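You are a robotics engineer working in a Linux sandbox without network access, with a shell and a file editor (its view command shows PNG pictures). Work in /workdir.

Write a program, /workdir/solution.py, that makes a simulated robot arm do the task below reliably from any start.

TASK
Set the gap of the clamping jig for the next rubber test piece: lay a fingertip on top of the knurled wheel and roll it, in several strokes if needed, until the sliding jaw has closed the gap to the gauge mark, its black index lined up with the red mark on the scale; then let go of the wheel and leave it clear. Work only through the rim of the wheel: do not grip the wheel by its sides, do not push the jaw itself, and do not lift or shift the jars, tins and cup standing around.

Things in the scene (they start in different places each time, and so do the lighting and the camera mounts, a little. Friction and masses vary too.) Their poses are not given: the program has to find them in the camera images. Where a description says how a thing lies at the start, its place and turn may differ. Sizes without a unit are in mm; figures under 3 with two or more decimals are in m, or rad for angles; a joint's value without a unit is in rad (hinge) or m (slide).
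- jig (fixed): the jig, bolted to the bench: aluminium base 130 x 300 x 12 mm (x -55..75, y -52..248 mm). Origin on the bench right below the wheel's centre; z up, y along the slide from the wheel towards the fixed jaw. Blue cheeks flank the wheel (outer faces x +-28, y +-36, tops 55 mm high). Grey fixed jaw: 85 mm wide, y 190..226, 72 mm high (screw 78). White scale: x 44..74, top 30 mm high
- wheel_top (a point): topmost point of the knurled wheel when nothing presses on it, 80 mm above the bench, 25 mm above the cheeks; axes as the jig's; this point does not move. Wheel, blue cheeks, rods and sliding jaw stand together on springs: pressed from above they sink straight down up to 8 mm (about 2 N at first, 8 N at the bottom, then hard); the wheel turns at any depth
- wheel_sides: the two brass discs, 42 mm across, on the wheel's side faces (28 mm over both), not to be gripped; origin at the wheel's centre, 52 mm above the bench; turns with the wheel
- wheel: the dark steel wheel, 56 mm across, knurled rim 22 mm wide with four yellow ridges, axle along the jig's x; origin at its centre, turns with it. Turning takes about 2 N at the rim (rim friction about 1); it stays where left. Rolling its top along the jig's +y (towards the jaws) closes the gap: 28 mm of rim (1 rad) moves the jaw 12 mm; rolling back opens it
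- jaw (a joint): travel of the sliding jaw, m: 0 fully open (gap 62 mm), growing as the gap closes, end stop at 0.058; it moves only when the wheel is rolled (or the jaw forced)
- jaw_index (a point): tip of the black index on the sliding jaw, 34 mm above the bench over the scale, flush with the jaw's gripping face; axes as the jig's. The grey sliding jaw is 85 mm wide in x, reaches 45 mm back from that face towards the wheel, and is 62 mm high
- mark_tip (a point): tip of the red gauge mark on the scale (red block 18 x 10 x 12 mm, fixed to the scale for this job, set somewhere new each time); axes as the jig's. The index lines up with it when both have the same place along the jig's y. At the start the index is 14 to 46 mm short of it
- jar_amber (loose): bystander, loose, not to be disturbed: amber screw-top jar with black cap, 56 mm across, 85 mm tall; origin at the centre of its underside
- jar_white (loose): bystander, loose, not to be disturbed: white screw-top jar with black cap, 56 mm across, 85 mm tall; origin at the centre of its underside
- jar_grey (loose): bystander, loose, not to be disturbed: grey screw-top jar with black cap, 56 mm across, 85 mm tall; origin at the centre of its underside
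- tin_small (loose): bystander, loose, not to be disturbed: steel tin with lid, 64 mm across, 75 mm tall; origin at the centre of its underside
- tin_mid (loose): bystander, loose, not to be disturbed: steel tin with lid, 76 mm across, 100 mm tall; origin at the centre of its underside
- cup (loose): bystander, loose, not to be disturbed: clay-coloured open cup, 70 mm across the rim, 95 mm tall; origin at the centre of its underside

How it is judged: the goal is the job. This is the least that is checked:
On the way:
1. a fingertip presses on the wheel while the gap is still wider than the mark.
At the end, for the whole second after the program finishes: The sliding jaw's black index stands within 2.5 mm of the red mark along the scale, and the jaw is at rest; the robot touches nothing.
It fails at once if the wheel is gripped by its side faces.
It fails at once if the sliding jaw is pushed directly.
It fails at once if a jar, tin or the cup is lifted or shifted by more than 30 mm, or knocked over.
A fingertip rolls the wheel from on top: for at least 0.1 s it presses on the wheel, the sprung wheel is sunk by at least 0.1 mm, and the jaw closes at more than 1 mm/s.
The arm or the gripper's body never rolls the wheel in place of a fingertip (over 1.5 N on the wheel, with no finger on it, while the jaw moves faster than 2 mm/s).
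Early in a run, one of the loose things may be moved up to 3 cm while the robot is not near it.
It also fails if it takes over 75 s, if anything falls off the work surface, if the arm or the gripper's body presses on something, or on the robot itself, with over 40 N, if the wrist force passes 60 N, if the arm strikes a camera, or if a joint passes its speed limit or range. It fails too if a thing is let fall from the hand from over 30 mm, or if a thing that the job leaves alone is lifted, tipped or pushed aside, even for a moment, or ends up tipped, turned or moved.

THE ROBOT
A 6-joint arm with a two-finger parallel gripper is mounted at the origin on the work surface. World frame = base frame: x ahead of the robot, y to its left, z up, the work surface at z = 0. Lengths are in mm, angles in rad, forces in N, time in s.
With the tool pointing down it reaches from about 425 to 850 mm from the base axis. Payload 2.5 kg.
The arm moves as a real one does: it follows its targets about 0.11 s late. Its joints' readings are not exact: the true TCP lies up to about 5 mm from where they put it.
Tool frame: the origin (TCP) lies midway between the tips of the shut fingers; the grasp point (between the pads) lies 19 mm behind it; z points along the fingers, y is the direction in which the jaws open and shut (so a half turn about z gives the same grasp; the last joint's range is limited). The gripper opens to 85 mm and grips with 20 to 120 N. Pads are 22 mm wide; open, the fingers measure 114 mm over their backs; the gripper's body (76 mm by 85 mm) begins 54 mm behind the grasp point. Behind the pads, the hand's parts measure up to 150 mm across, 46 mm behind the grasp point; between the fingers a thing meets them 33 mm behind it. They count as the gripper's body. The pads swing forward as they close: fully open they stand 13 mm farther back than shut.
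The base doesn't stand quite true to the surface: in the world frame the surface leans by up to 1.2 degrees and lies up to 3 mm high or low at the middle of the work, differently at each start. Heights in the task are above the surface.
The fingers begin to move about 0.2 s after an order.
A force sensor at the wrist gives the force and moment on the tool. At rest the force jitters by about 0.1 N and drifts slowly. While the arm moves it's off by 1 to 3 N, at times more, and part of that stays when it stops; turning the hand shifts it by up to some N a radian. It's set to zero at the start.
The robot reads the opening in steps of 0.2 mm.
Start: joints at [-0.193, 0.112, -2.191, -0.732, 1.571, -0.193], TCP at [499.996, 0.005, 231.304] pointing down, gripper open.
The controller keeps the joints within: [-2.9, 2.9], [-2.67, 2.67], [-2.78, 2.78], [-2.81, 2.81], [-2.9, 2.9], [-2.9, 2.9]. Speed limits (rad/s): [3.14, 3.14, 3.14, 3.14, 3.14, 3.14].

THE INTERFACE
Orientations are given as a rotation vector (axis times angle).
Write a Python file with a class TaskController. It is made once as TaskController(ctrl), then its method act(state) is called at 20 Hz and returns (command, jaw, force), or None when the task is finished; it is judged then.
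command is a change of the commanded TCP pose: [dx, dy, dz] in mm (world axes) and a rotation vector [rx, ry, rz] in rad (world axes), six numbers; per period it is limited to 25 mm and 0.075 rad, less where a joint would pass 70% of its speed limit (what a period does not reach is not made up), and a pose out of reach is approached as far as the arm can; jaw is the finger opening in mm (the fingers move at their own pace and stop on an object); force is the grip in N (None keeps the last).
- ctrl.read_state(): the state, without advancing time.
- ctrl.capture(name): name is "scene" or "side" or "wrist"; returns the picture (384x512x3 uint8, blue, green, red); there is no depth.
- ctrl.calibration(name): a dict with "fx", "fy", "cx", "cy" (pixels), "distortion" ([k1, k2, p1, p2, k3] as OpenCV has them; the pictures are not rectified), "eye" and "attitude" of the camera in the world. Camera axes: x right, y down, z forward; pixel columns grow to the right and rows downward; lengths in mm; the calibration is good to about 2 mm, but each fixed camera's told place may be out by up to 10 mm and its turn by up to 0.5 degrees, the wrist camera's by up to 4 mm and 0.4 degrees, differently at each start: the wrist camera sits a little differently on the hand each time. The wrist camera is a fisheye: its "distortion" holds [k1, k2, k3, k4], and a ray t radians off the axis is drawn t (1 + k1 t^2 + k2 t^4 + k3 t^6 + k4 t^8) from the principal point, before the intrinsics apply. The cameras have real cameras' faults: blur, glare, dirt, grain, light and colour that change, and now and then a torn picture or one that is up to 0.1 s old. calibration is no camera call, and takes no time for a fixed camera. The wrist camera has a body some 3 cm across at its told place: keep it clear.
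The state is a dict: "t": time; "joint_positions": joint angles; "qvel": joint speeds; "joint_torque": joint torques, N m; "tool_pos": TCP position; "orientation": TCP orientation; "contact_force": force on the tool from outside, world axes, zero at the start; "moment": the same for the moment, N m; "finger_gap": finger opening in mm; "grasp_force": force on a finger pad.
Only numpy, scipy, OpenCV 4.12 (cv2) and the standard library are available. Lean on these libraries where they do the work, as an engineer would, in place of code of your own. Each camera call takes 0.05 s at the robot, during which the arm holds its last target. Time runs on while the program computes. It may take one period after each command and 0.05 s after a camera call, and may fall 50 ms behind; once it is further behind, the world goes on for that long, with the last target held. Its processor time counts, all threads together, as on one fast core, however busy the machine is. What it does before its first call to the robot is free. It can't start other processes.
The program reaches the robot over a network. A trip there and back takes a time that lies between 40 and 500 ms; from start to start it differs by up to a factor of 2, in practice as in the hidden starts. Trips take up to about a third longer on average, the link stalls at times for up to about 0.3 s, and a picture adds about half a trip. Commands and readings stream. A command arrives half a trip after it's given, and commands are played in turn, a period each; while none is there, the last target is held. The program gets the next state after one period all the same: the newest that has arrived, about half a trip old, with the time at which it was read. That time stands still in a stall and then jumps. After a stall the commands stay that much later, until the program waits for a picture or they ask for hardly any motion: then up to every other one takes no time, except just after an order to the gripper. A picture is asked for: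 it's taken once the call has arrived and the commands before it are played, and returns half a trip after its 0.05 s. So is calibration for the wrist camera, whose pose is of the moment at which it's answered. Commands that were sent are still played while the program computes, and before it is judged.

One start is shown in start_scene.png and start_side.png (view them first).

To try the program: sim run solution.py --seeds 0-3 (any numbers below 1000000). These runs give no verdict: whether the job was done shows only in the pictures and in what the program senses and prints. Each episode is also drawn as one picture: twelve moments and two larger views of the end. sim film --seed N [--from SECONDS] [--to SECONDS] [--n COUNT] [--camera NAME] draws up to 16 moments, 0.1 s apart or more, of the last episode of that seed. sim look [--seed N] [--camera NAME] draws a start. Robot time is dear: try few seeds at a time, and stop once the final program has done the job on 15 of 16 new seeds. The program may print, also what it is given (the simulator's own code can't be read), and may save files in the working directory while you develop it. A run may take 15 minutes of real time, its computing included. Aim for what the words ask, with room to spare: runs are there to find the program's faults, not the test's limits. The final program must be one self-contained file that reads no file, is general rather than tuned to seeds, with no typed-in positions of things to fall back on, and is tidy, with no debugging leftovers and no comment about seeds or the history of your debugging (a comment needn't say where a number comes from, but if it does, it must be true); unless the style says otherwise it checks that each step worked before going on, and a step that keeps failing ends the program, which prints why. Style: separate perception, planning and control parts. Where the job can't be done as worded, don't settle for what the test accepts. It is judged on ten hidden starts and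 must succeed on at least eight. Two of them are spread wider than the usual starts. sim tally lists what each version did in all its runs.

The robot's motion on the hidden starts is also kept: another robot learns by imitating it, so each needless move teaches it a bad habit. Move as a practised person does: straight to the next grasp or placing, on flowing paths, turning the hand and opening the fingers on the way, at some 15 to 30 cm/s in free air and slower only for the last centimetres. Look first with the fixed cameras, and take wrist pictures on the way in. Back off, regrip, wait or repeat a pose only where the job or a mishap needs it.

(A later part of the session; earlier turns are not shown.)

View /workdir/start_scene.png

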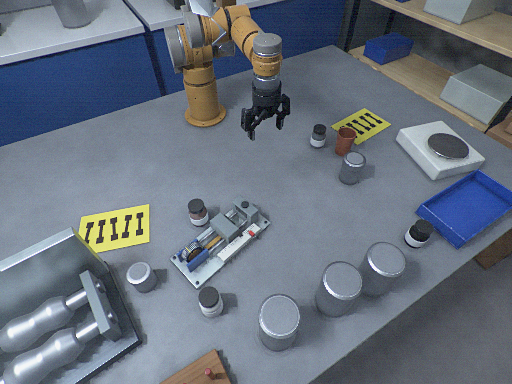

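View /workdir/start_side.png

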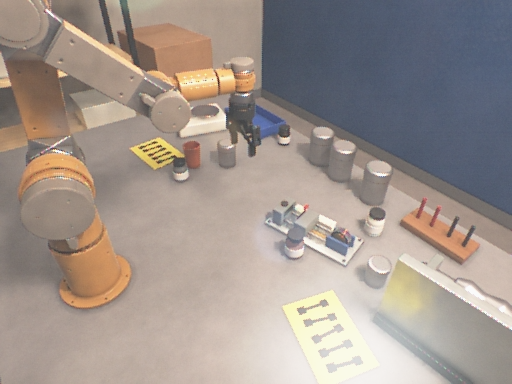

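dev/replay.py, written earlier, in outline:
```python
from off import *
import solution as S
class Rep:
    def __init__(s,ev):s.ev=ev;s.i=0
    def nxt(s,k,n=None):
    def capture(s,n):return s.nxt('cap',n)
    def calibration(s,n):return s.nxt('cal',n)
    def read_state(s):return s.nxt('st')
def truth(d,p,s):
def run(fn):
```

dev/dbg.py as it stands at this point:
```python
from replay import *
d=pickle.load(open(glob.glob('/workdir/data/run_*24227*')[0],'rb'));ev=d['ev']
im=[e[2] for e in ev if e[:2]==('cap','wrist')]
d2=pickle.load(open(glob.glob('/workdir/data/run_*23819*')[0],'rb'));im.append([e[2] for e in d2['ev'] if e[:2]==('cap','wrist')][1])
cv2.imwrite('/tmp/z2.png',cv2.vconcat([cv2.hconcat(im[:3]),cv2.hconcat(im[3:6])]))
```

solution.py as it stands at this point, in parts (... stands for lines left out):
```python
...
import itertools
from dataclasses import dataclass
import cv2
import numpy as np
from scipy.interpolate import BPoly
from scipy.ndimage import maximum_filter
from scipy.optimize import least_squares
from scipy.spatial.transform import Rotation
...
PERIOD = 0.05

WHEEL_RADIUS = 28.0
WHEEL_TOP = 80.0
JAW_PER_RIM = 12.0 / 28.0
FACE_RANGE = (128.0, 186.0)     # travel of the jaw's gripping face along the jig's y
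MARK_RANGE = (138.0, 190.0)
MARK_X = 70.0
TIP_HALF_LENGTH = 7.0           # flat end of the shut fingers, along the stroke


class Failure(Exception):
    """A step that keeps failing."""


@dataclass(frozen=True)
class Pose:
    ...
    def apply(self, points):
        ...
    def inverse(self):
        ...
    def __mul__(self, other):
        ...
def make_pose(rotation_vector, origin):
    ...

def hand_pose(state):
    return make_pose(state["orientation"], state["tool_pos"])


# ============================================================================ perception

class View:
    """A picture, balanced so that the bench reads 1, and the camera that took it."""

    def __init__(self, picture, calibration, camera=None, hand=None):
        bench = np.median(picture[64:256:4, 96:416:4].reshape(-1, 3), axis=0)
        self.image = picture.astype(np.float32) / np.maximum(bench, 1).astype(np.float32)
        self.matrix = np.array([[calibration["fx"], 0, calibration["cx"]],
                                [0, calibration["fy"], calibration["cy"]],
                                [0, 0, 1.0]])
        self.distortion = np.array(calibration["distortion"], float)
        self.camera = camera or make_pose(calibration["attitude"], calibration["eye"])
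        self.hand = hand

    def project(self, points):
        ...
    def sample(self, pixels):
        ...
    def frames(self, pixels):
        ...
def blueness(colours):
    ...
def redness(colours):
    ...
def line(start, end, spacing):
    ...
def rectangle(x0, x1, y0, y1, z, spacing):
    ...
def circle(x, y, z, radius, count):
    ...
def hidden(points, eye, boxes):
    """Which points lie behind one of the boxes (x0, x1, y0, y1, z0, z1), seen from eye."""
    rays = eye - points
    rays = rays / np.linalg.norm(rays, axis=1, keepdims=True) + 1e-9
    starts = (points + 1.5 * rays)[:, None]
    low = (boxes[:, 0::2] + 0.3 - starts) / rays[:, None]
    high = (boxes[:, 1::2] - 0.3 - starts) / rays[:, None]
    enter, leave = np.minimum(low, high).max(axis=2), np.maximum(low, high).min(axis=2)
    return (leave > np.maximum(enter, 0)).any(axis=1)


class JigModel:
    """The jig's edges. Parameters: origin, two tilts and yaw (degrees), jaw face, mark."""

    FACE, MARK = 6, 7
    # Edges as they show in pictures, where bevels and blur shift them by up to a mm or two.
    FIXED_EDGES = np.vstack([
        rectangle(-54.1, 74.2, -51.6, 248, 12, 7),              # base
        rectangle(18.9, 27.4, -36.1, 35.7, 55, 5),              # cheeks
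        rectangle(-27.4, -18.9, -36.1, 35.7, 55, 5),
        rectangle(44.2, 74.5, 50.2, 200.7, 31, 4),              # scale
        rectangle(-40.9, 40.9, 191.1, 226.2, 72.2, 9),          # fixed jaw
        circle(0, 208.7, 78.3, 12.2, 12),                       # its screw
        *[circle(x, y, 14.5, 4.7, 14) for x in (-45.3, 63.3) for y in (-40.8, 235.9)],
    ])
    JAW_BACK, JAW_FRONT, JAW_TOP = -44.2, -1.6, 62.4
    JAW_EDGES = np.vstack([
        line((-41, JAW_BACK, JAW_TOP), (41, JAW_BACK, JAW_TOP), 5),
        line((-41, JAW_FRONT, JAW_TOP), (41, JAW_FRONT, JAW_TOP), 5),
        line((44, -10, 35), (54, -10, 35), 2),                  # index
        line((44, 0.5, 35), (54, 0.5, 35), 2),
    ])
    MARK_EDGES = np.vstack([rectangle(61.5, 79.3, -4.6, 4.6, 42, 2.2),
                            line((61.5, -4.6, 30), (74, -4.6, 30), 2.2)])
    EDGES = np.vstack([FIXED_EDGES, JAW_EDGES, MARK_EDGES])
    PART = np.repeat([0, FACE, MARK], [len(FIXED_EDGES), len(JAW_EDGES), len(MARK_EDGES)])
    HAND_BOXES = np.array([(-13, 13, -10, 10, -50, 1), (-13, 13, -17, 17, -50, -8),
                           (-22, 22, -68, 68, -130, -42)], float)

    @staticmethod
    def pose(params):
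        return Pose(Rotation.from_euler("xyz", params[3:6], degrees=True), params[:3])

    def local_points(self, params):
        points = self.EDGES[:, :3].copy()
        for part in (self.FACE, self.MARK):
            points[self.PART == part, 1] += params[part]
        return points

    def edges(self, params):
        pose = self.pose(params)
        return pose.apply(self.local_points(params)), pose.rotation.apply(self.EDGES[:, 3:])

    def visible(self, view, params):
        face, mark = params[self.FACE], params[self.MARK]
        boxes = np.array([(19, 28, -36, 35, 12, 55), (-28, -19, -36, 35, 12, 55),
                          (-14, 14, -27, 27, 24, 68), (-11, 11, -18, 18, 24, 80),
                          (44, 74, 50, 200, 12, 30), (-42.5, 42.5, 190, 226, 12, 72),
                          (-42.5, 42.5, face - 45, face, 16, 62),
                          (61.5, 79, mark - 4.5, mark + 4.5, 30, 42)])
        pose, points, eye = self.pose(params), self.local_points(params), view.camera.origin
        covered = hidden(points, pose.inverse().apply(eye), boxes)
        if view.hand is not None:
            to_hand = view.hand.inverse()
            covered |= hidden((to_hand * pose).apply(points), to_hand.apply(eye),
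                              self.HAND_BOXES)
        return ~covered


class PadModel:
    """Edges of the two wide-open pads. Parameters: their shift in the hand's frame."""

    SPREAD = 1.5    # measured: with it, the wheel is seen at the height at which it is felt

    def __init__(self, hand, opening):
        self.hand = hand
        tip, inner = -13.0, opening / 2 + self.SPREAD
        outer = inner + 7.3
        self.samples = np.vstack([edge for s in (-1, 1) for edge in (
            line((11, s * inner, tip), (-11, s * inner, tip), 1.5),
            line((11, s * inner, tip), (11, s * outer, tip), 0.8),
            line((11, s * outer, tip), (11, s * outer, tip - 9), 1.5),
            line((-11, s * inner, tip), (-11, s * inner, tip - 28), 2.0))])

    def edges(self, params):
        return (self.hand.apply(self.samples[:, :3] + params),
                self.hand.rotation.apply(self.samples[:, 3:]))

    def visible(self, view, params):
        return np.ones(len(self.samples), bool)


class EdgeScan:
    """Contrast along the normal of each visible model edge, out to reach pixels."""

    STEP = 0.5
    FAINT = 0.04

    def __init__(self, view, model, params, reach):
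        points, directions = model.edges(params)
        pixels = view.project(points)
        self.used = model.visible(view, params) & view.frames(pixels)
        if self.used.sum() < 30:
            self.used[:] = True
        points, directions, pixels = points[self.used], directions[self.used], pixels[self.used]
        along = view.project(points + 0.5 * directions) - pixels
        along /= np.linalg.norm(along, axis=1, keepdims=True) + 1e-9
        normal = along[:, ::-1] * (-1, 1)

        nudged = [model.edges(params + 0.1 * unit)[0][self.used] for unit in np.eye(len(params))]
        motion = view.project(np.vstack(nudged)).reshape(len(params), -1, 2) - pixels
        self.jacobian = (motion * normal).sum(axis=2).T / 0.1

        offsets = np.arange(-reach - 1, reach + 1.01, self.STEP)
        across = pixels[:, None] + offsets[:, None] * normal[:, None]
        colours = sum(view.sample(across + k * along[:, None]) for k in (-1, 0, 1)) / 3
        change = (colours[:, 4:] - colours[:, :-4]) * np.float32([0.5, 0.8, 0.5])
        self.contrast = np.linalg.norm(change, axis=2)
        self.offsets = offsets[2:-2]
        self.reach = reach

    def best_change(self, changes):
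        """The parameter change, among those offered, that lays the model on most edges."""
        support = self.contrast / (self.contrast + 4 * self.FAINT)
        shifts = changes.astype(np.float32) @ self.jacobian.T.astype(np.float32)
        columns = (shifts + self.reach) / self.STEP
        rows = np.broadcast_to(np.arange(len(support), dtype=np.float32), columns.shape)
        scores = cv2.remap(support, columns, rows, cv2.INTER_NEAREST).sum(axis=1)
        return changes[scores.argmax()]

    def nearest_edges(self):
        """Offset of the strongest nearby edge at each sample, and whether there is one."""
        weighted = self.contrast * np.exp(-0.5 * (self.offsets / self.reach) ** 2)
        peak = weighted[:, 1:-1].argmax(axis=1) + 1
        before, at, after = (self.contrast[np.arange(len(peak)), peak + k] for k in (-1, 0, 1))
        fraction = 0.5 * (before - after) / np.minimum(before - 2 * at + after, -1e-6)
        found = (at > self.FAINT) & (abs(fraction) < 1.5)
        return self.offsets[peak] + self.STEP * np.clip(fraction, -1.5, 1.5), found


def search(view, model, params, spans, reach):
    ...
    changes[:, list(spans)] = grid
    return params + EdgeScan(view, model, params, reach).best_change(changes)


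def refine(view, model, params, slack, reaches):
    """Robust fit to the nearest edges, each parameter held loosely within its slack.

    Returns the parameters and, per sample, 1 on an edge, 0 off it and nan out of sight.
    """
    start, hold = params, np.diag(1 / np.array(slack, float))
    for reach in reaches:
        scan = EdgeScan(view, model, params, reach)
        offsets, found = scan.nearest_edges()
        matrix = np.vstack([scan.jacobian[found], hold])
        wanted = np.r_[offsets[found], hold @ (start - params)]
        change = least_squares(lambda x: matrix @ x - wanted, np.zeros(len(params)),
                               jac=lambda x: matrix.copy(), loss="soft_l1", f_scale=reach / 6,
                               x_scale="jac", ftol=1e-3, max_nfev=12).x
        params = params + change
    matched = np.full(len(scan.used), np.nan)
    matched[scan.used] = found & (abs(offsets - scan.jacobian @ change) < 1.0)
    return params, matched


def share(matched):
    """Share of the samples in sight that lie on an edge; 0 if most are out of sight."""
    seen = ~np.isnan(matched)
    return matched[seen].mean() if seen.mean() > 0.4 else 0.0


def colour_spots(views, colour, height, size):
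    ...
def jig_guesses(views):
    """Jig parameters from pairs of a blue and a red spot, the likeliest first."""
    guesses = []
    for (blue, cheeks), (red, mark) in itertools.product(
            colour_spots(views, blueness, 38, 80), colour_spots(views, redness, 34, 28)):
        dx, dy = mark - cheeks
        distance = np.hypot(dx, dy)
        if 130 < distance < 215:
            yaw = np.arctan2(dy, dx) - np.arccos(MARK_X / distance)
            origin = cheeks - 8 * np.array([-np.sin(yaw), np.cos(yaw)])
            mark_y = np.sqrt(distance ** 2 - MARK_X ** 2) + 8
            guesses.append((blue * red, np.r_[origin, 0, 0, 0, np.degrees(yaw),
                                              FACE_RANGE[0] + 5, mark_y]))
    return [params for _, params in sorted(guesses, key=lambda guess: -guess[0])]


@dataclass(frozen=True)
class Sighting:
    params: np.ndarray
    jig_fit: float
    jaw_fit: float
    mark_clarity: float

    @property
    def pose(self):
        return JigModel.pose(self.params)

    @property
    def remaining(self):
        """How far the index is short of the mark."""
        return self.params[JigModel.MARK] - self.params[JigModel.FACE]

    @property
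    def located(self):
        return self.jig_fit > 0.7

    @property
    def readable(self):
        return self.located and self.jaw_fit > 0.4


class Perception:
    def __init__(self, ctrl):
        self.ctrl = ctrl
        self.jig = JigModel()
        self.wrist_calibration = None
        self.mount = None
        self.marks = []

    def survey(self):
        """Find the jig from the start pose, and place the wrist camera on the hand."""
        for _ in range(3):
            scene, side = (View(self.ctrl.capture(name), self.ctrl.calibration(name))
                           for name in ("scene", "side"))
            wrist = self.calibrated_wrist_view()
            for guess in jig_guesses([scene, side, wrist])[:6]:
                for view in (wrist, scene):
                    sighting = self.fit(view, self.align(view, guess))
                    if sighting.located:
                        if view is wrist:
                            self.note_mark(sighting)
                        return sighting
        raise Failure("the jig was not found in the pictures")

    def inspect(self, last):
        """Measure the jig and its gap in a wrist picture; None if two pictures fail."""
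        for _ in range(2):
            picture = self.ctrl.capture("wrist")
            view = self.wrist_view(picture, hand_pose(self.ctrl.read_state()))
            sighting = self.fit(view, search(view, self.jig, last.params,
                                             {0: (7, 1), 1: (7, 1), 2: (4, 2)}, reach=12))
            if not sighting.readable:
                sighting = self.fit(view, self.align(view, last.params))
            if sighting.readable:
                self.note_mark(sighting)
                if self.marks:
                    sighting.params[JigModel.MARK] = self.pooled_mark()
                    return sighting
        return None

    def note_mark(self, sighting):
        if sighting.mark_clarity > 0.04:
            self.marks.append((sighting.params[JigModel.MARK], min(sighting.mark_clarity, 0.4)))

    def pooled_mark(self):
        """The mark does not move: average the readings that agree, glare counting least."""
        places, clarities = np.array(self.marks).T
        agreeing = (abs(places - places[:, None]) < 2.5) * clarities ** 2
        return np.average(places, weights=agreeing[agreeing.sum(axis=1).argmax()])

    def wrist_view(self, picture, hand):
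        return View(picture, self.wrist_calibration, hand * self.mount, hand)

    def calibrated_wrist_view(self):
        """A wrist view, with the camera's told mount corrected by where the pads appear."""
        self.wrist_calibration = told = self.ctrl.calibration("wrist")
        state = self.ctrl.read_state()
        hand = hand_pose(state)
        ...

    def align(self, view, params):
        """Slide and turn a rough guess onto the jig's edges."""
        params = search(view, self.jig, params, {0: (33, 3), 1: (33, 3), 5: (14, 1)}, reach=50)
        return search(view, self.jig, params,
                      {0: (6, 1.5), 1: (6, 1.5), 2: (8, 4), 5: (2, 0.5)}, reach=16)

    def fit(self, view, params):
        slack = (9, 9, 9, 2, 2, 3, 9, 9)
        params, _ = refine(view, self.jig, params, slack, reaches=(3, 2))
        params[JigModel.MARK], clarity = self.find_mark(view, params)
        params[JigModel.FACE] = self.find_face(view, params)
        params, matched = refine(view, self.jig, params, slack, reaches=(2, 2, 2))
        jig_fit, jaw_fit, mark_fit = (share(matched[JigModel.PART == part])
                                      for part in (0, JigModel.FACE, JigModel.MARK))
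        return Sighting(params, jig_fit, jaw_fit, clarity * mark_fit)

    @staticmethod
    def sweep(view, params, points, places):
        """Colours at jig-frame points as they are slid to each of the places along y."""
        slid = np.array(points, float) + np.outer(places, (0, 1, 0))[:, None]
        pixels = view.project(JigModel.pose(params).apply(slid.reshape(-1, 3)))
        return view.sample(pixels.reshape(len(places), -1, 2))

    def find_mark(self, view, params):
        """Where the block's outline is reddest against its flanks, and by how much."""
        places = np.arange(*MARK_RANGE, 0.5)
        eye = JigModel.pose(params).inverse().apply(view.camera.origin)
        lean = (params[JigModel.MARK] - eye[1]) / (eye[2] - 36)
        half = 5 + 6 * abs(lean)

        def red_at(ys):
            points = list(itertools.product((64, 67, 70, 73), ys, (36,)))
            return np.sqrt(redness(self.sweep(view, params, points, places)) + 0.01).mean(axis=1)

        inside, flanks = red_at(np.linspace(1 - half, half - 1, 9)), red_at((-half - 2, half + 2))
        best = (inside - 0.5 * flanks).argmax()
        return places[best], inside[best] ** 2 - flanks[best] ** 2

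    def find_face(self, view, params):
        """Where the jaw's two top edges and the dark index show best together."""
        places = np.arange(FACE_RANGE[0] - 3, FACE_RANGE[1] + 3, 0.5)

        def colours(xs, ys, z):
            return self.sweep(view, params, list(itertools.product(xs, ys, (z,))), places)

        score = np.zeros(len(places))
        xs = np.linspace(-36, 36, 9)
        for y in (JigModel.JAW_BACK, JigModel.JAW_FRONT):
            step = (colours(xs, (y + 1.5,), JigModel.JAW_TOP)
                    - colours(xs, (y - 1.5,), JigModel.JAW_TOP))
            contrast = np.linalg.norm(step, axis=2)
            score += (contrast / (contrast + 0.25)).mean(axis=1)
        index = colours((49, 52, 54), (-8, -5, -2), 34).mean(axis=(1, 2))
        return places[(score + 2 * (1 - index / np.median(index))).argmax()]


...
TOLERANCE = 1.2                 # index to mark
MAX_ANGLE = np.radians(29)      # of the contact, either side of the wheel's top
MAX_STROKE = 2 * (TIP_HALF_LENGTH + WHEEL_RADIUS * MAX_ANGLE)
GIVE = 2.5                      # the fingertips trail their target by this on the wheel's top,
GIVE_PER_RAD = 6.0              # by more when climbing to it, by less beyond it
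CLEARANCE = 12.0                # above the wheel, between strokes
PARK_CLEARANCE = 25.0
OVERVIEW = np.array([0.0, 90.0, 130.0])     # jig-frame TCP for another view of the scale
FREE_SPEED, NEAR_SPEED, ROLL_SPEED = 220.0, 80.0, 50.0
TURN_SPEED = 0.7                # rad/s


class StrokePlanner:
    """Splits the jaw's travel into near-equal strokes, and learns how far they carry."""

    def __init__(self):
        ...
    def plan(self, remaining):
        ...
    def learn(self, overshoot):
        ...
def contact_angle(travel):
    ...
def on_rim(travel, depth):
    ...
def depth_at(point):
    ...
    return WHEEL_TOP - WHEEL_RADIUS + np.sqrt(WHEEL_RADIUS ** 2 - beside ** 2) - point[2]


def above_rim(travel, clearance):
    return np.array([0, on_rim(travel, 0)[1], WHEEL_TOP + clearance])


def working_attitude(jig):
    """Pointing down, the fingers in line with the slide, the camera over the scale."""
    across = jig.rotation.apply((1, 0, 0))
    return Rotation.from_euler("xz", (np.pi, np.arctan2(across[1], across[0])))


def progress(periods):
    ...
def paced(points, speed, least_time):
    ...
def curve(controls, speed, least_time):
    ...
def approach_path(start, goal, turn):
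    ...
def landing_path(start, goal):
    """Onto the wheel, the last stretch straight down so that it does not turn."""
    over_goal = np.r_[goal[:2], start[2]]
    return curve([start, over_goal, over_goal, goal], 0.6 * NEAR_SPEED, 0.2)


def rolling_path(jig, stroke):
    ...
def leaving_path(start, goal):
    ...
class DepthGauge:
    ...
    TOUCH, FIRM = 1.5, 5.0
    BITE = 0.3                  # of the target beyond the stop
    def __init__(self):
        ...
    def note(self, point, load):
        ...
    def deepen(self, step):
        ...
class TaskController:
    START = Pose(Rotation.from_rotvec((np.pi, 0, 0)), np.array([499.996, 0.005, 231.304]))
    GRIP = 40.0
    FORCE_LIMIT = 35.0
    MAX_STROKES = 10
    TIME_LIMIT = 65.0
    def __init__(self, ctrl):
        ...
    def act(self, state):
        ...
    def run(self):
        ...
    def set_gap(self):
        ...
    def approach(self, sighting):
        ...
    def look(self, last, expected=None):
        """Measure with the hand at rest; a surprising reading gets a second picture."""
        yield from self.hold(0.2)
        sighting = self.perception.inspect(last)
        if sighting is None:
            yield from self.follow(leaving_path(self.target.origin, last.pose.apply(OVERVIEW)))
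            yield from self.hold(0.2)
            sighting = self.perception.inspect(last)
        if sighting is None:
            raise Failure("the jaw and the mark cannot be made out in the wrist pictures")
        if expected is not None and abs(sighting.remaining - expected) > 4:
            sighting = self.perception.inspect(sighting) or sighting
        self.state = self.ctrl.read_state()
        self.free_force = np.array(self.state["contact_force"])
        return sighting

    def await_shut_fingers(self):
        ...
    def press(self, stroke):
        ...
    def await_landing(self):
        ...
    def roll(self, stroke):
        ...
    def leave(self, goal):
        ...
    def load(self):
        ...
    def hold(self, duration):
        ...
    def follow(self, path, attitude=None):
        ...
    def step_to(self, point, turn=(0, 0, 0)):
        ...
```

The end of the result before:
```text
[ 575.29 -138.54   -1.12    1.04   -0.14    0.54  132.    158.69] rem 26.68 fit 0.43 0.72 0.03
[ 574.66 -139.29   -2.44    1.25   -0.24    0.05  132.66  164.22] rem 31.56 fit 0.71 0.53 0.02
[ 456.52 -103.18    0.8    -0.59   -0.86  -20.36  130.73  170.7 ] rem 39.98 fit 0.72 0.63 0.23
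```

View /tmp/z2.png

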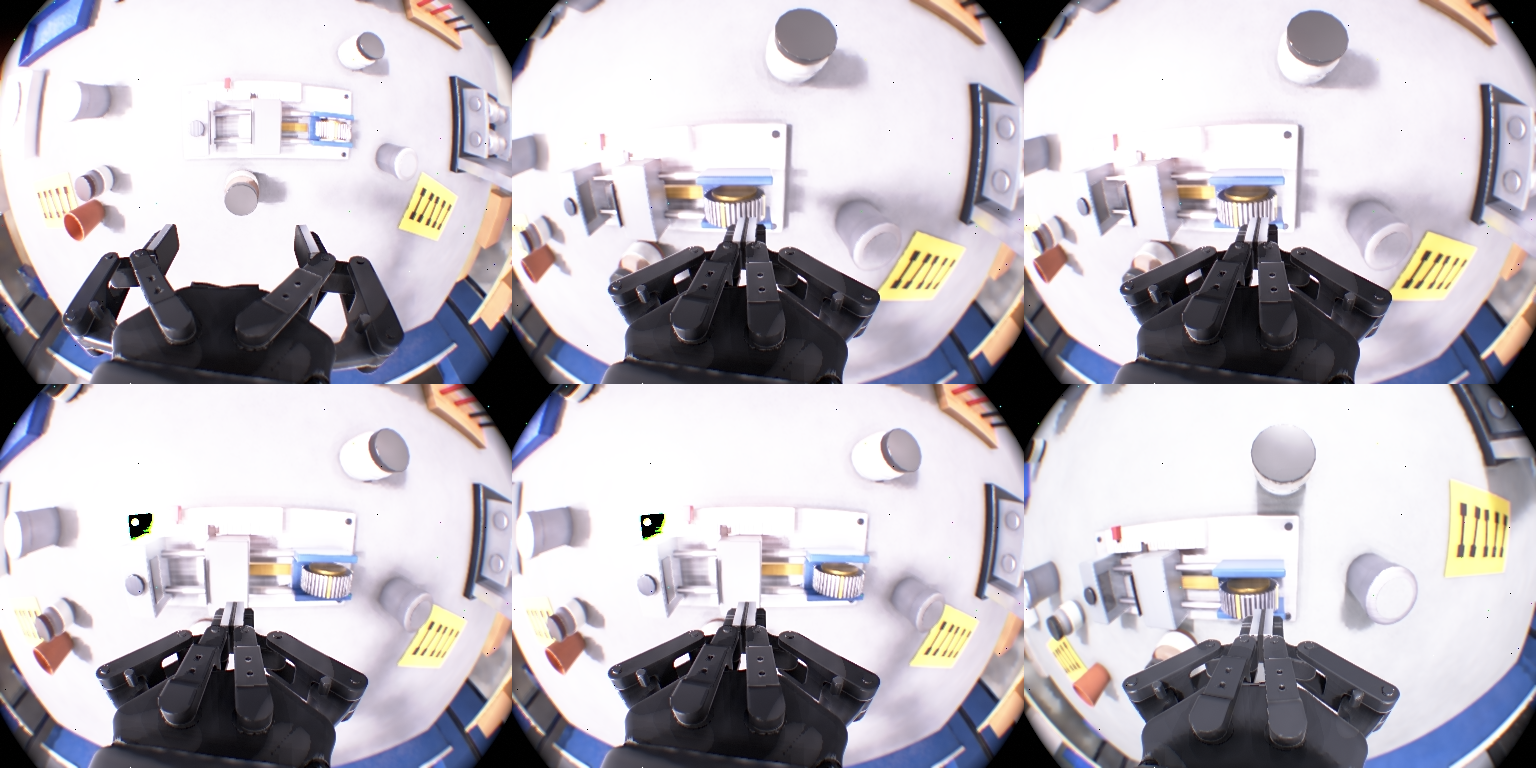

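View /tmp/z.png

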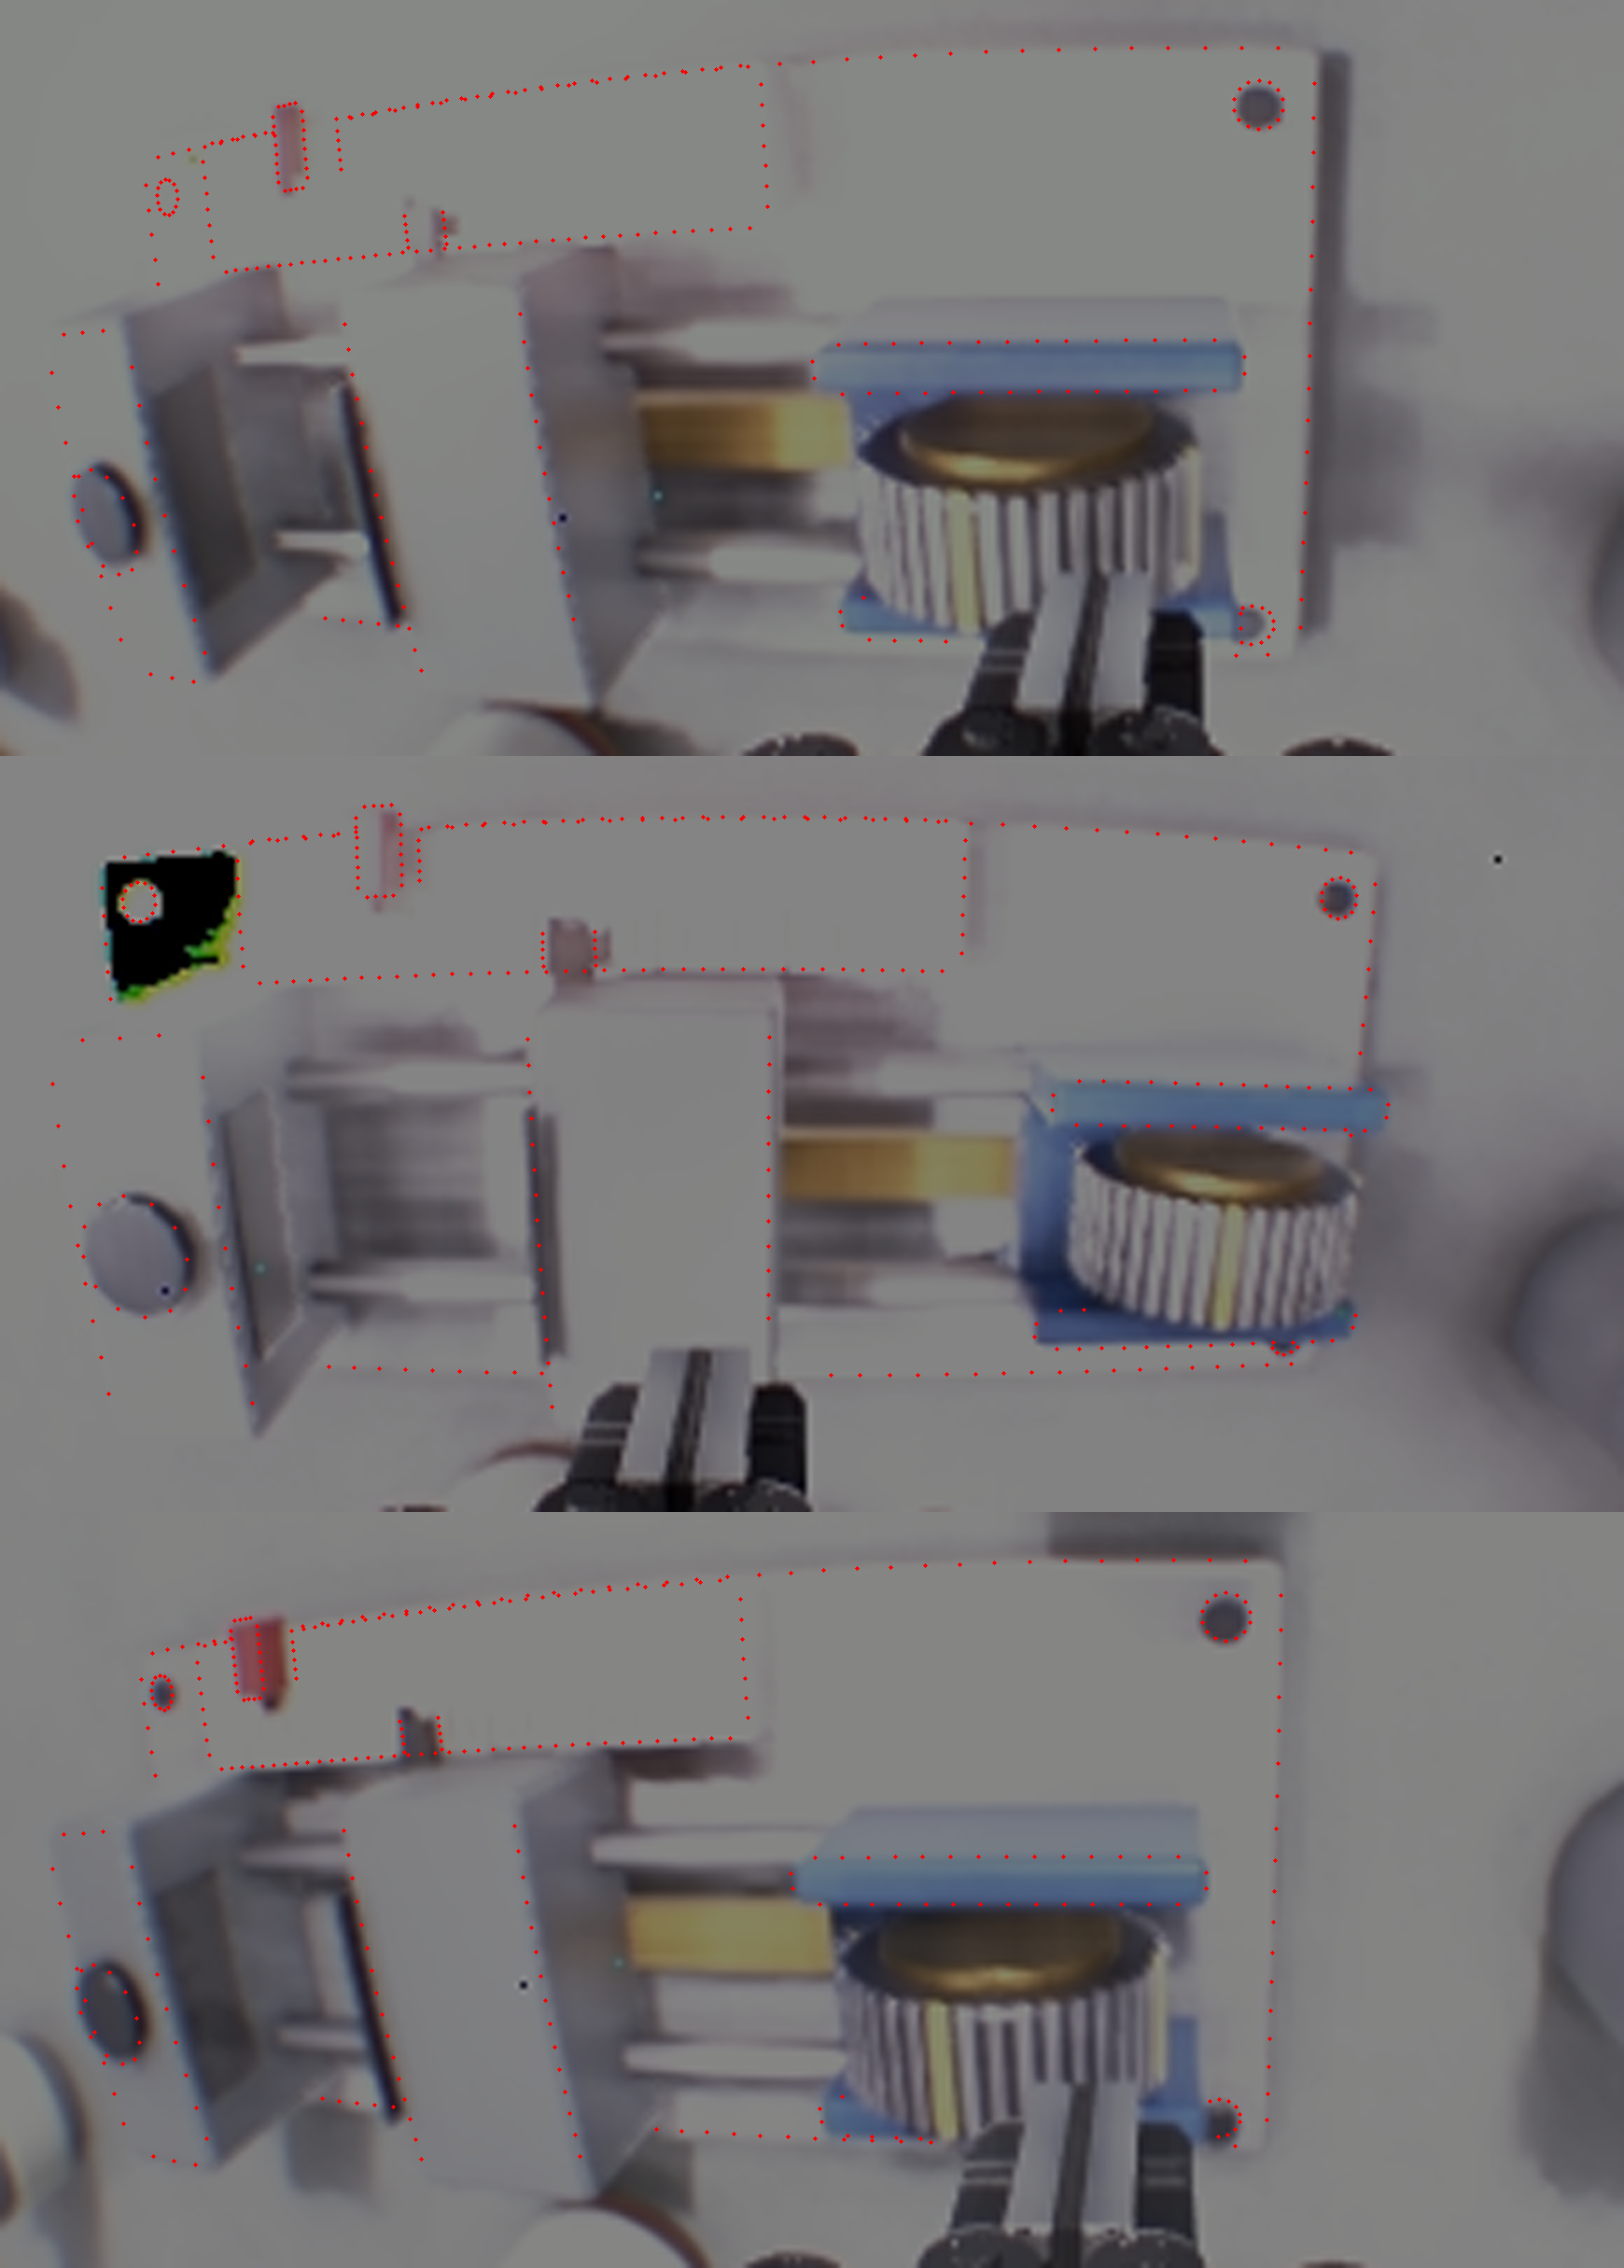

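```bash
cd /workdir; python3 - <<'E'
s=open('solution.py').read()
def rep(a,b):
    global s
    assert s.count(a)==1,a
    s=s.replace(a,b)
rep("""        self.image = picture.astype(np.float32) / np.maximum(bench, 1).astype(np.float32)
""","""        self.white = np.float32(255 / np.maximum(bench, 1))
        self.image = picture * (self.white / 255)
        middle = cv2.blur(self.image[64:256, 96:416], (1, 3))
        self.faint = max(2.5 * np.median(contrast(middle[::2, 2:], middle[::2, :-2])), 0.012)
""")
rep('''class View:
    """A picture, balanced so that the bench reads 1, and the camera that took it."""
''','''def contrast(colours, others):
    return np.linalg.norm((colours - others) * np.float32([0.5, 0.8, 0.5]), axis=-1)


class View:
    """A picture, balanced so that the bench reads 1, and the camera that took it.

    white is the colour at which it burns out, faint the least contrast that is not grain.
    """
''')
rep("    FAINT = 0.04\n","")
rep("""        change = (colours[:, 4:] - colours[:, :-4]) * np.float32([0.5, 0.8, 0.5])
        self.contrast = np.linalg.norm(change, axis=2)
""","""        self.contrast = contrast(colours[:, 4:], colours[:, :-4])
        self.burnt = (colours > 0.96 * view.white).all(axis=(1, 2))
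        self.faint = view.faint
""")
rep("4 * self.FAINT","4 * self.faint");rep("at > self.FAINT","at > self.faint")
rep("""    matched[scan.used] = found & (abs(offsets - scan.jacobian @ change) < 1.0)
""","""    on_edge = found & (abs(offsets - scan.jacobian @ change) < 1.0)
    matched[scan.used] = np.where(scan.burnt & ~on_edge, np.nan, on_edge)
""")
rep("1 on an edge, 0 off it and nan out of sight.","1 on an edge, 0 off it, nan hidden or burnt out.")
rep("seen.mean() > 0.4","seen.mean() > 0.3")
rep("""            step = (colours(xs, (y + 1.5,), JigModel.JAW_TOP)
                    - colours(xs, (y - 1.5,), JigModel.JAW_TOP))
            contrast = np.linalg.norm(step, axis=2)
            score += (contrast / (contrast + 0.25)).mean(axis=1)
""","""            step = contrast(*(colours(xs, (y + side,), JigModel.JAW_TOP) for side in (-1.5, 1.5)))
            score += (step / (step + 4 * view.faint)).mean(axis=1)
""")
open('solution.py','w').write(s)
E
cd dev; cat > stress.py <<'E'
from replay import *
rng=np.random.default_rng(0)
def bright(im,t=247):
    x=np.clip(im/255.,0,.995);l=-np.log(1-x**1.6);m=np.median(l[64:256,96:416]);l=l*(-np.log(1-(t/255)**1.6))/m
    l=l+.12*cv2.GaussianBlur(np.maximum(l-3,0),(0,0),6)
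    return np.clip(255*(1-np.exp(-l))**(1/1.6)+.5,0,255).astype('u1')
def dark(im):
    x=cv2.GaussianBlur(im.astype('f4'),(0,0),.9);x*=55/np.median(x[64:256,96:416]);return np.clip(x+rng.normal(0,4,x.shape),0,255).astype('u1')
def data():
    seen=set()
    for fn in sorted(glob.glob('/workdir/data/run_*')):
        d=pickle.load(open(fn,'rb'));key=tuple(np.round([e[2] for e in d['ev'] if e[:2]==('cal','scene')][0]['eye']))
        if key in seen:continue
        seen.add(key);yield fn,d
if __name__=='__main__':
  for fn,d in data():
    ev=d['ev'];p=Perception(Rep(ev));vs=[View(p.ctrl.capture(n),p.ctrl.calibration(n)) for n in('scene','side')]+[p.calibrated_wrist_view()];g=jig_guesses(vs)
    W=[i for i,e in enumerate(ev) if e[:2]==('cap','wrist')];vs.append(p.wrist_view(ev[W[1]][2],hand_pose(ev[W[1]+1][2])))
    vs.append(p.wrist_view(d['close'][0],hand_pose(d['close'][1])))
    ss=[p.fit(v,p.align(v,g[0] if i<3 else d['seen'][0])) for i,v in enumerate(vs)]
    fal=max(s.jig_fit for x in g[1:5] for v in(vs[0],vs[2]) for s in[p.fit(v,p.align(v,x))] if np.linalg.norm(s.params[:2]-ss[2].params[:2])>18 or abs(s.params[5]-ss[2].params[5])>3) if len(g)>4 else 0
    print(fn[-9:-4],'jig',np.array([s.jig_fit for s in ss]),f'false {fal:.2f} jaw',np.array([s.jaw_fit for s in ss[2:]]),'mark',np.array([s.params[7]-ss[4].params[7] for s in ss[:4]]),'clar',np.array([s.mark_clarity for s in ss]),'face',np.array([s.params[6]-ss[2].params[6] for s in ss[:4]]),'faint %.3f'%vs[3].faint)
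E
OMP_NUM_THREADS=1 python3 stress.py
```

```text
_3182 jig [0.86 0.75 0.91 0.89 0.87] false 0.61 jaw [0.88 0.8  0.69] mark [-0.82 -2.55 -0.33  1.25] clar [0.31 0.07 0.56 0.35 0.59] face [ 0.25 40.53  0.    0.9 ] faint 0.027
_3180 jig [0.87 0.86 0.91 0.86 0.91] false 0.58 jaw [0.88 0.65 0.79] mark [-1.29 -4.88 -0.46 10.72] clar [0.62 0.19 0.29 0.01 0.37] face [-0.51 -0.31  0.    1.52] faint 0.023
_3178 jig [0.81 0.84 0.87 0.89 0.87] false 0.47 jaw [0.76 0.62 0.9 ] mark [ 0.52 -3.78  0.38  0.97] clar [0.28 0.25 0.44 0.38 0.61] face [-1.44 22.86  0.    0.56] faint 0.045
_6428 jig [0.82 0.84 0.88 0.89 0.9 ] false 0.37 jaw [0.67 0.79 0.75] mark [-1.37  2.61 -0.58  1.13] clar [0.29 0.22 0.39 0.37 0.62] face [1.42 0.77 0.   1.59] faint 0.043
_6426 jig [0.86 0.77 0.9  0.83 0.92] false 0.44 jaw [0.75 0.72 0.53] mark [-0.86  4.42 -0.66  0.14] clar [0.35 0.28 0.21 0.3  0.51] face [ 0.02 -1.36  0.    1.05] faint 0.057
_6429 jig [0.81 0.84 0.84 0.9  0.93] false 0.50 jaw [0.76 0.9  0.83] mark [-0.65  4.15  0.92  1.  ] clar [0.3  0.08 0.36 0.33 0.59] face [-1.09 -1.    0.   -0.13] faint 0.024
_6427 jig [0.85 0.79 0.86 0.84 0.85] false 0.43 jaw [0.82 0.97 0.82] mark [ 0.12  0.11 -0.26 -0.22] clar [0.6  0.27 0.41 0.35 0.58] face [-0.71 -1.58  0.    0.75] faint 0.026
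_7971 jig [0.86 0.8  0.91 0.83 0.93] false 0.35 jaw [0.76 0.6  0.62] mark [ 0.01 -2.11  0.53  0.08] clar [0.29 0.21 0.23 0.01 0.41] face [ 2.17 22.31  0.    2.22] faint 0.027
_7842 jig [0.82 0.72 0.87 0.87 0.88] false 0.41 jaw [0.85 0.68 0.75] mark [-0.23 -2.62 -0.18  0.39] clar [0.45 0.27 0.44 0.39 0.47] face [0.61 2.73 0.   0.72] faint 0.025
12911 jig [0.83 0.8  0.94 0.86 0.9 ] false 0.46 jaw [0.74 1.   0.72] mark [-0.92  4.74  0.77  1.64] clar [0.21 0.16 0.43 0.35 0.56] face [1.11 0.89 0.   1.87] faint 0.029
12912 jig [0.8  0.82 0.89 0.86 0.92] false 0.44 jaw [0.88 0.88 0.6 ] mark [-0.39  4.21 -0.37 -0.19] clar [0.47 0.26 0.41 0.21 0.49] face [ 0.46 -0.76  0.    0.09] faint 0.020
12910 jig [0.86 0.69 0.95 0.87 0.89] false 0.38 jaw [0.83 0.7  0.75] mark [0.79 3.43 0.97 0.55] clar [0.29 0.21 0.27 0.46 0.62] face [-0.77 44.39  0.    0.09] faint 0.033
12909 jig [0.86 0.77 0.92 0.86 0.89] false 0.49 jaw [0.45 0.75 0.85] mark [-0.44  0.1   0.2   0.05] clar [0.53 0.2  0.28 0.36 0.57] face [-0.1   1.51  0.    0.15] faint 0.029
14382 jig [0.66 0.87 0.91 0.87 0.87] false 0.36 jaw [0.9  0.65 0.72] mark [ 2.65 -4.09  0.66 -0.34] clar [0.46 0.18 0.34 0.44 0.38] face [ 1.76 -2.05  0.   -0.32] faint 0.037
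14499 jig [0.84 0.84 0.95 0.86 0.87] false 0.43 jaw [0.9  0.93 0.7 ] mark [-1.18  2.52  0.39 -0.07] clar [0.55 0.3  0.18 0.34 0.36] face [-0.36  0.16  0.    1.46] faint 0.022
19138 jig [0.89 0.72 0.96 0.86 0.84] false 0.40 jaw [0.68 0.82 0.75] mark [0.61 3.24 0.31 0.35] clar [0.44 0.22 0.31 0.38 0.53] face [-0.91 -1.09  0.    0.7 ] faint 0.020
22436 jig [0.89 0.8  0.93 0.87 0.84] false 0.42 jaw [0.98 0.65 0.78] mark [-0.16  4.47  0.05  0.38] clar [0.45 0.13 0.49 0.44 0.66] face [-0.5  -0.58  0.    0.88] faint 0.043
22435 jig [0.88 0.79 0.95 0.9  0.91] false 0.46 jaw [0.79 0.72 0.82] mark [0.88 0.44 1.21 1.52] clar [0.53 0.13 0.29 0.4  0.59] face [-0.33 -0.53  0.    0.82] faint 0.034
22432 jig [0.87 0.79 0.9  0.86 0.88] false 0.53 jaw [0.9  0.98 0.7 ] mark [-0.71  5.12 -0.19  0.08] clar [0.39 0.21 0.26 0.31 0.42] face [-1.67 -1.68  0.   -0.03] faint 0.030
22433 jig [0.87 0.78 0.93 0.9  0.88] false 0.42 jaw [0.74 0.95 0.62] mark [-2.94  5.78 -0.24  1.36] clar [0.21 0.21 0.57 0.3  0.67] face [  0.65 -23.05   0.     1.23] faint 0.038
23714 jig [0.79 0.66 0.92 0.89 0.9 ] false 0.41 jaw [0.83 1.   0.8 ] mark [-1.49  5.57  0.66  0.37] clar [0.08 0.12 0.36 0.3  0.6 ] face [-1.02  0.47  0.   -0.76] faint 0.031
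23819 jig [0.81 0.85 0.92 0.76 0.91] false 0.59 jaw [0.86 0.63 0.7 ] mark [-0.46  3.51 -0.3  -1.95] clar [0.52 0.29 0.24 0.24 0.26] face [ 1.64 -1.15  0.   -0.39] faint 0.012
24227 jig [0.88 0.86 0.88 0.51 0.83] false 0.49 jaw [0.8  0.48 0.78] mark [-0.84  2.86  0.13  6.36] clar [0.29 0.13 0.15 0.01 0.16] face [-2.35 -3.12  0.   43.12] faint 0.012
23765 jig [0.85 0.77 0.93 0.9  0.94] false 0.44 jaw [0.88 0.93 0.78] mark [-0.08  3.21  0.49  0.76] clar [0.41 0.12 0.37 0.24 0.57] face [-0.36  1.16  0.    0.45] faint 0.032
```

```bash
cd /workdir; python3 - <<'E'
s=open('solution.py').read()
def rep(a,b):
    global s
    assert s.count(a)==1,a
    s=s.replace(a,b)
def between(a,b,new):
    global s
    i=s.index(a);j=s.index(b,i) if b else len(s);s=s[:i]+new+s[j:]
rep("colours > 0.96 * view.white","colours > 0.92 * view.white")
rep("MARK_X = 70.0\n","MARK_X = 70.0\nMID_START_GAP = 30.0            # the index starts 14 to 46 short of the mark\n")
rep("""            guesses.append((blue * red, np.r_[origin, 0, 0, 0, np.degrees(yaw),
                                              FACE_RANGE[0] + 5, mark_y]))
""","""            face_y = max(mark_y - MID_START_GAP, FACE_RANGE[0])
            guesses.append((blue * red, np.r_[origin, 0, 0, 0, np.degrees(yaw), face_y, mark_y]))
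""")
between("    def survey(self","    def wrist_view",'''    def survey(self):
        """Find the jig from the start pose, and place the wrist camera on the hand."""
        for _ in range(3):
            scene, side = (View(self.ctrl.capture(name), self.ctrl.calibration(name))
                           for name in ("scene", "side"))
            wrist = self.calibrated_wrist_view()
            for guess in jig_guesses([scene, side, wrist])[:6]:
                far, near = (self.fit(view, self.align(view, guess)) for view in (scene, wrist))
                if far.located:
                    self.note_mark(far, trust=0.3)
                if near.located:
                    self.note_mark(near, trust=1.5)
                if near.located or far.located:
                    return near if near.located else far
        raise Failure("the jig was not found in the pictures")

    def inspect(self, last):
        """Measure the jig and its gap in a wrist picture; None if two pictures fail."""
        for _ in range(2):
            picture = self.ctrl.capture("wrist")
            view = self.wrist_view(picture, hand_pose(self.ctrl.read_state()))
            nearby = search(view, self.jig, last.params, {0: (7, 1), 1: (7, 1), 2: (4, 2)}, 12)
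            sighting = self.fit(view, nearby, last.params[JigModel.FACE])
            if not sighting.confirms(last):
                sighting = self.fit(view, self.align(view, last.params), last.params[JigModel.FACE])
            if sighting.confirms(last):
                self.note_mark(sighting, trust=1.0)
                if self.marks:
                    sighting.params[JigModel.MARK] = self.pooled_mark()
                    return sighting
        return None

    def note_mark(self, sighting, trust):
        if sighting.mark_clarity > 0:
            self.marks.append((sighting.params[JigModel.MARK],
                               trust * min(sighting.mark_clarity, 0.2)))

    def pooled_mark(self):
        """The mark does not move: the weighted mean of the readings that agree."""
        places, weights = np.array(self.marks).T
        agreeing = (abs(places - places[:, None]) < 2.5) * weights
        return np.average(places, weights=agreeing[agreeing.sum(axis=1).argmax()])

''')
between("    @property\n    def readable","class Perception",'''    def confirms(self, last):
        """The jaw is made out, on a jig that fits well or at least lies where it did."""
        shift = abs(self.params - last.params)
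        unmoved = shift[:3].max() < 8 and shift[3:6].max() < 2
        return self.jaw_fit > 0.4 and (self.located or unmoved and self.jig_fit > 0.5)


''')
between("    def fit(self","    @staticmethod\n    def sweep",'''    def fit(self, view, params, last_face=None):
        slack = (9, 9, 9, 2, 2, 3, 9, 9)
        params, _ = refine(view, self.jig, params, slack, reaches=(3, 2))
        params[JigModel.MARK], clarity = self.find_mark(view, params)
        near = params[JigModel.MARK] - MID_START_GAP if last_face is None else last_face
        params[JigModel.FACE] = self.find_face(view, params, near)
        params, matched = refine(view, self.jig, params, slack, reaches=(2, 2, 2))
        jig_fit, jaw_fit, mark_fit = (share(matched[JigModel.PART == part])
                                      for part in (0, JigModel.FACE, JigModel.MARK))
        return Sighting(params, jig_fit, jaw_fit, clarity if mark_fit > 0.4 else 0.0)

''')
rep('''"""Where the block's outline is reddest against its flanks, and by how much."""''','''"""Where the block's outline is reddest against its flanks, and how clear it is.

        Glare takes the top of the block before its side, which misleads the more the
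        more it is seen from the side; clarity is the redness beyond what that calls for.
        """''')
rep("inside[best] ** 2 - flanks[best] ** 2\n","inside[best] ** 2 - flanks[best] ** 2 - 0.04 - 0.12 * abs(lean)\n")
rep("def find_face(self, view, params):","def find_face(self, view, params, near):")
rep("np.arange(FACE_RANGE[0] - 3, FACE_RANGE[1] + 3, 0.5)","np.arange(max(near - 26, FACE_RANGE[0] - 3), min(near + 26, FACE_RANGE[1] + 3), 0.5)")
rep("OVERVIEW = np.array([0.0, 90.0, 130.0])     # jig-frame TCP for another view of the scale\n","")
rep("def working_attitude",'''def overview(mark):
    """Jig-frame TCP that puts the wrist camera right above the mark."""
    return np.array([-10.0, mark + 10, 125.0])


def working_attitude''')
rep("""            yield from self.follow(leaving_path(self.target.origin, last.pose.apply(OVERVIEW)))
""","""            goal = last.pose.apply(overview(last.params[JigModel.MARK]))
            yield from self.follow(leaving_path(self.target.origin, goal))
""")
rep("return curve([start, over_goal, over_goal, goal], 0.6 * NEAR_SPEED, 0.2)","return curve([start, over_goal, over_goal, goal], 0.6 * NEAR_SPEED, 0.2)")
open('solution.py','w').write(s)
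E
cd dev; cat > stress2.py <<'E'
from stress import *
for name,f in(('as is',lambda x:x),('bright',bright),('brighter',lambda x:bright(x,252)),('dark',dark)):
  print(name);A=[]
  for fn,d in data():
    ev=[(k,n,f(v) if (k,n)==('cap','wrist') else v) for k,n,v in d['ev']];W=[i for i,e in enumerate(ev) if e[:2]==('cap','wrist')]
    p=Perception(Rep(ev))
    try:ss=[p.survey()]
    except Exception as e:print('  ',fn[-9:-4],'survey',repr(e));continue
    out=[]
    for i in W[1:]:
        p.ctrl=Fake({'wrist':(ev[i][2],None),'state':ev[i+1][2]});s=p.inspect(ss[-1]);out.append(np.nan if s is None else s.remaining)
        if s:ss.append(s)
    if name=='as is':
        try:ref=globals().setdefault('REF',{});ref[fn]=(truth(d,p,ss[-1])[0],ss[1].pose.apply((0,0,80)))
        except Exception as e:print(e)
    e=out[-1]-ref[fn][0];w=ss[min(1,len(ss)-1)].pose.apply((0,0,80))-ref[fn][1];A.append((e,*w))
    if np.isnan(out).any() or abs(e)>1.2 or abs(w).max()>2:print('  ',fn[-9:-4],np.array(out),f'err {e:.2f}',w,np.array([s.jig_fit for s in ss]),len(p.marks))
  print('  mean',np.nanmean(A,0),'sd',np.nanstd(A,0))
E
OMP_NUM_THREADS=1 python3 stress2.py
```

```text
as is
   _3182 [24.41] err -1.41 [0. 0. 0.] [0.91 0.89] 1
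   _3180 [31.35] err -2.55 [0. 0. 0.] [0.92 0.88] 1
  mean [-0.04  0.    0.    0.  ] sd [0.76 0.   0.   0.  ]
bright
   _3182 [14.04] err -11.79 [-0.46 -0.49 -0.32] [0.82 0.83] 3
   _3180 [31.78] err -2.12 [ 0.04 -0.1   0.52] [0.89 0.92] 2
   _3178 [8.49] err -26.38 [  9.64 -27.04  -2.46] [0.82 0.81] 1
   _6428 [25.15 24.95 16.97] err 17.14 [ -3.57 -14.3   -0.72] [0.8  0.69 0.87 0.83] 2
   _6426 [33.97 14.33 -0.66] err -1.52 [-0.44 -0.28 -0.6 ] [0.89 0.76 0.83 0.8 ] 3
   _7842 [nan nan nan nan nan] err nan [  4.97 -15.56 -14.39] [0.72] 1
   14382 [nan nan nan] err nan [  8.15 -26.38   1.4 ] [0.8] 0
   14499 [28.42 14.03 -0.83] err -0.60 [0.76 0.69 2.7 ] [0.91 0.82 0.82 0.81] 3
  mean [-1.41  0.71 -3.59 -0.34] sd [7.06 2.79 8.08 3.07]
brighter
   _3182 [13.91] err -11.91 [-0.64 -0.64 -0.65] [0.81 0.81] 2
   _3180 [nan] err nan [-2.21 -0.78 -0.42] [0.88] 2
   _3178 [nan] err nan [ 0.46 -4.61  0.21] [0.96] 0
   _6428 [ 6.32  6.92 -0.85] err -0.68 [ -4.46 -15.48  -2.77] [0.85 0.72 0.85 0.85] 2
   _6429 [42.69 30.75 13.7  -1.25] err -1.35 [-0.63 -0.42  0.13] [0.88 0.71 0.74 0.79 0.75] 1
   _7971 [42.37   nan   nan   nan] err nan [-0.03  0.05  1.21] [0.9  0.92] 2
   _7842 [32.71 23.14 10.72 10.08  9.6 ] err 9.25 [  5.22 -15.8    4.78] [0.76 0.78 0.83 0.8  0.8  0.8 ] 3
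   12909 [38.28 23.63 11.85 -1.48  1.61 -2.    0.52] err -0.34 [-2.4  -6.3   1.57] [0.87 0.81 0.79 0.79 0.78 0.82 0.8  0.79] 8
   14382 [nan nan nan] err nan [  8.88 -28.24   1.  ] [0.79] 0
   14499 [28.1  13.59 -1.29] err -1.07 [0.69 0.78 2.88] [0.91 0.81 0.82 0.86] 1
   22432 [-4.98 -4.63 -3.78] err -3.62 [-11.36 -32.51   2.67] [0.87 0.81 0.79 0.87] 1
   22433 [25.53 10.47  0.12 -1.58] err -1.40 [-0.91 -0.88 -1.23] [0.94 0.77 0.76 0.85 0.83] 2
   23765 [42.2  27.   14.45   nan] err nan [  7.61 -42.67   5.97] [0.88 0.64 0.66 0.72] 1
  mean [-0.74 -0.09 -6.2   0.87] sd [ 3.55  3.69 11.74  1.82]
dark
   _3182 [24.26] err -1.57 [-0.3  -0.03 -0.68] [0.77 0.74] 3
   _3180 [31.64] err -2.26 [ 0.3  -0.36 -0.18] [0.74 0.57] 2
   _7971 [  nan   nan 13.44 -0.34] err -0.75 [-0.16 -0.94  1.47] [0.86 0.55 0.59] 1
   12909 [  nan   nan 11.55 -1.63  1.83 -1.42  0.69] err -0.17 [-0.41  0.04 -0.96] [0.87 0.63 0.64 0.63 0.64 0.6 ] 6
   14499 [nan nan nan] err nan [ -8.18   8.7  -11.68] [0.83] 1
   19138 [  nan -1.19   nan -0.86] err 0.49 [-0.38 -0.75 -0.43] [0.82 0.67 0.64] 4
   23819 [nan nan nan nan] err nan [-0.85  2.06  5.49] [0.81] 1
   24227 [nan nan nan nan] err nan [ -6.3    5.83 -10.28] [0.88] 1
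  mean [-0.04 -0.73  0.65 -0.74] sd [0.77 2.01 2.1  3.33]
```

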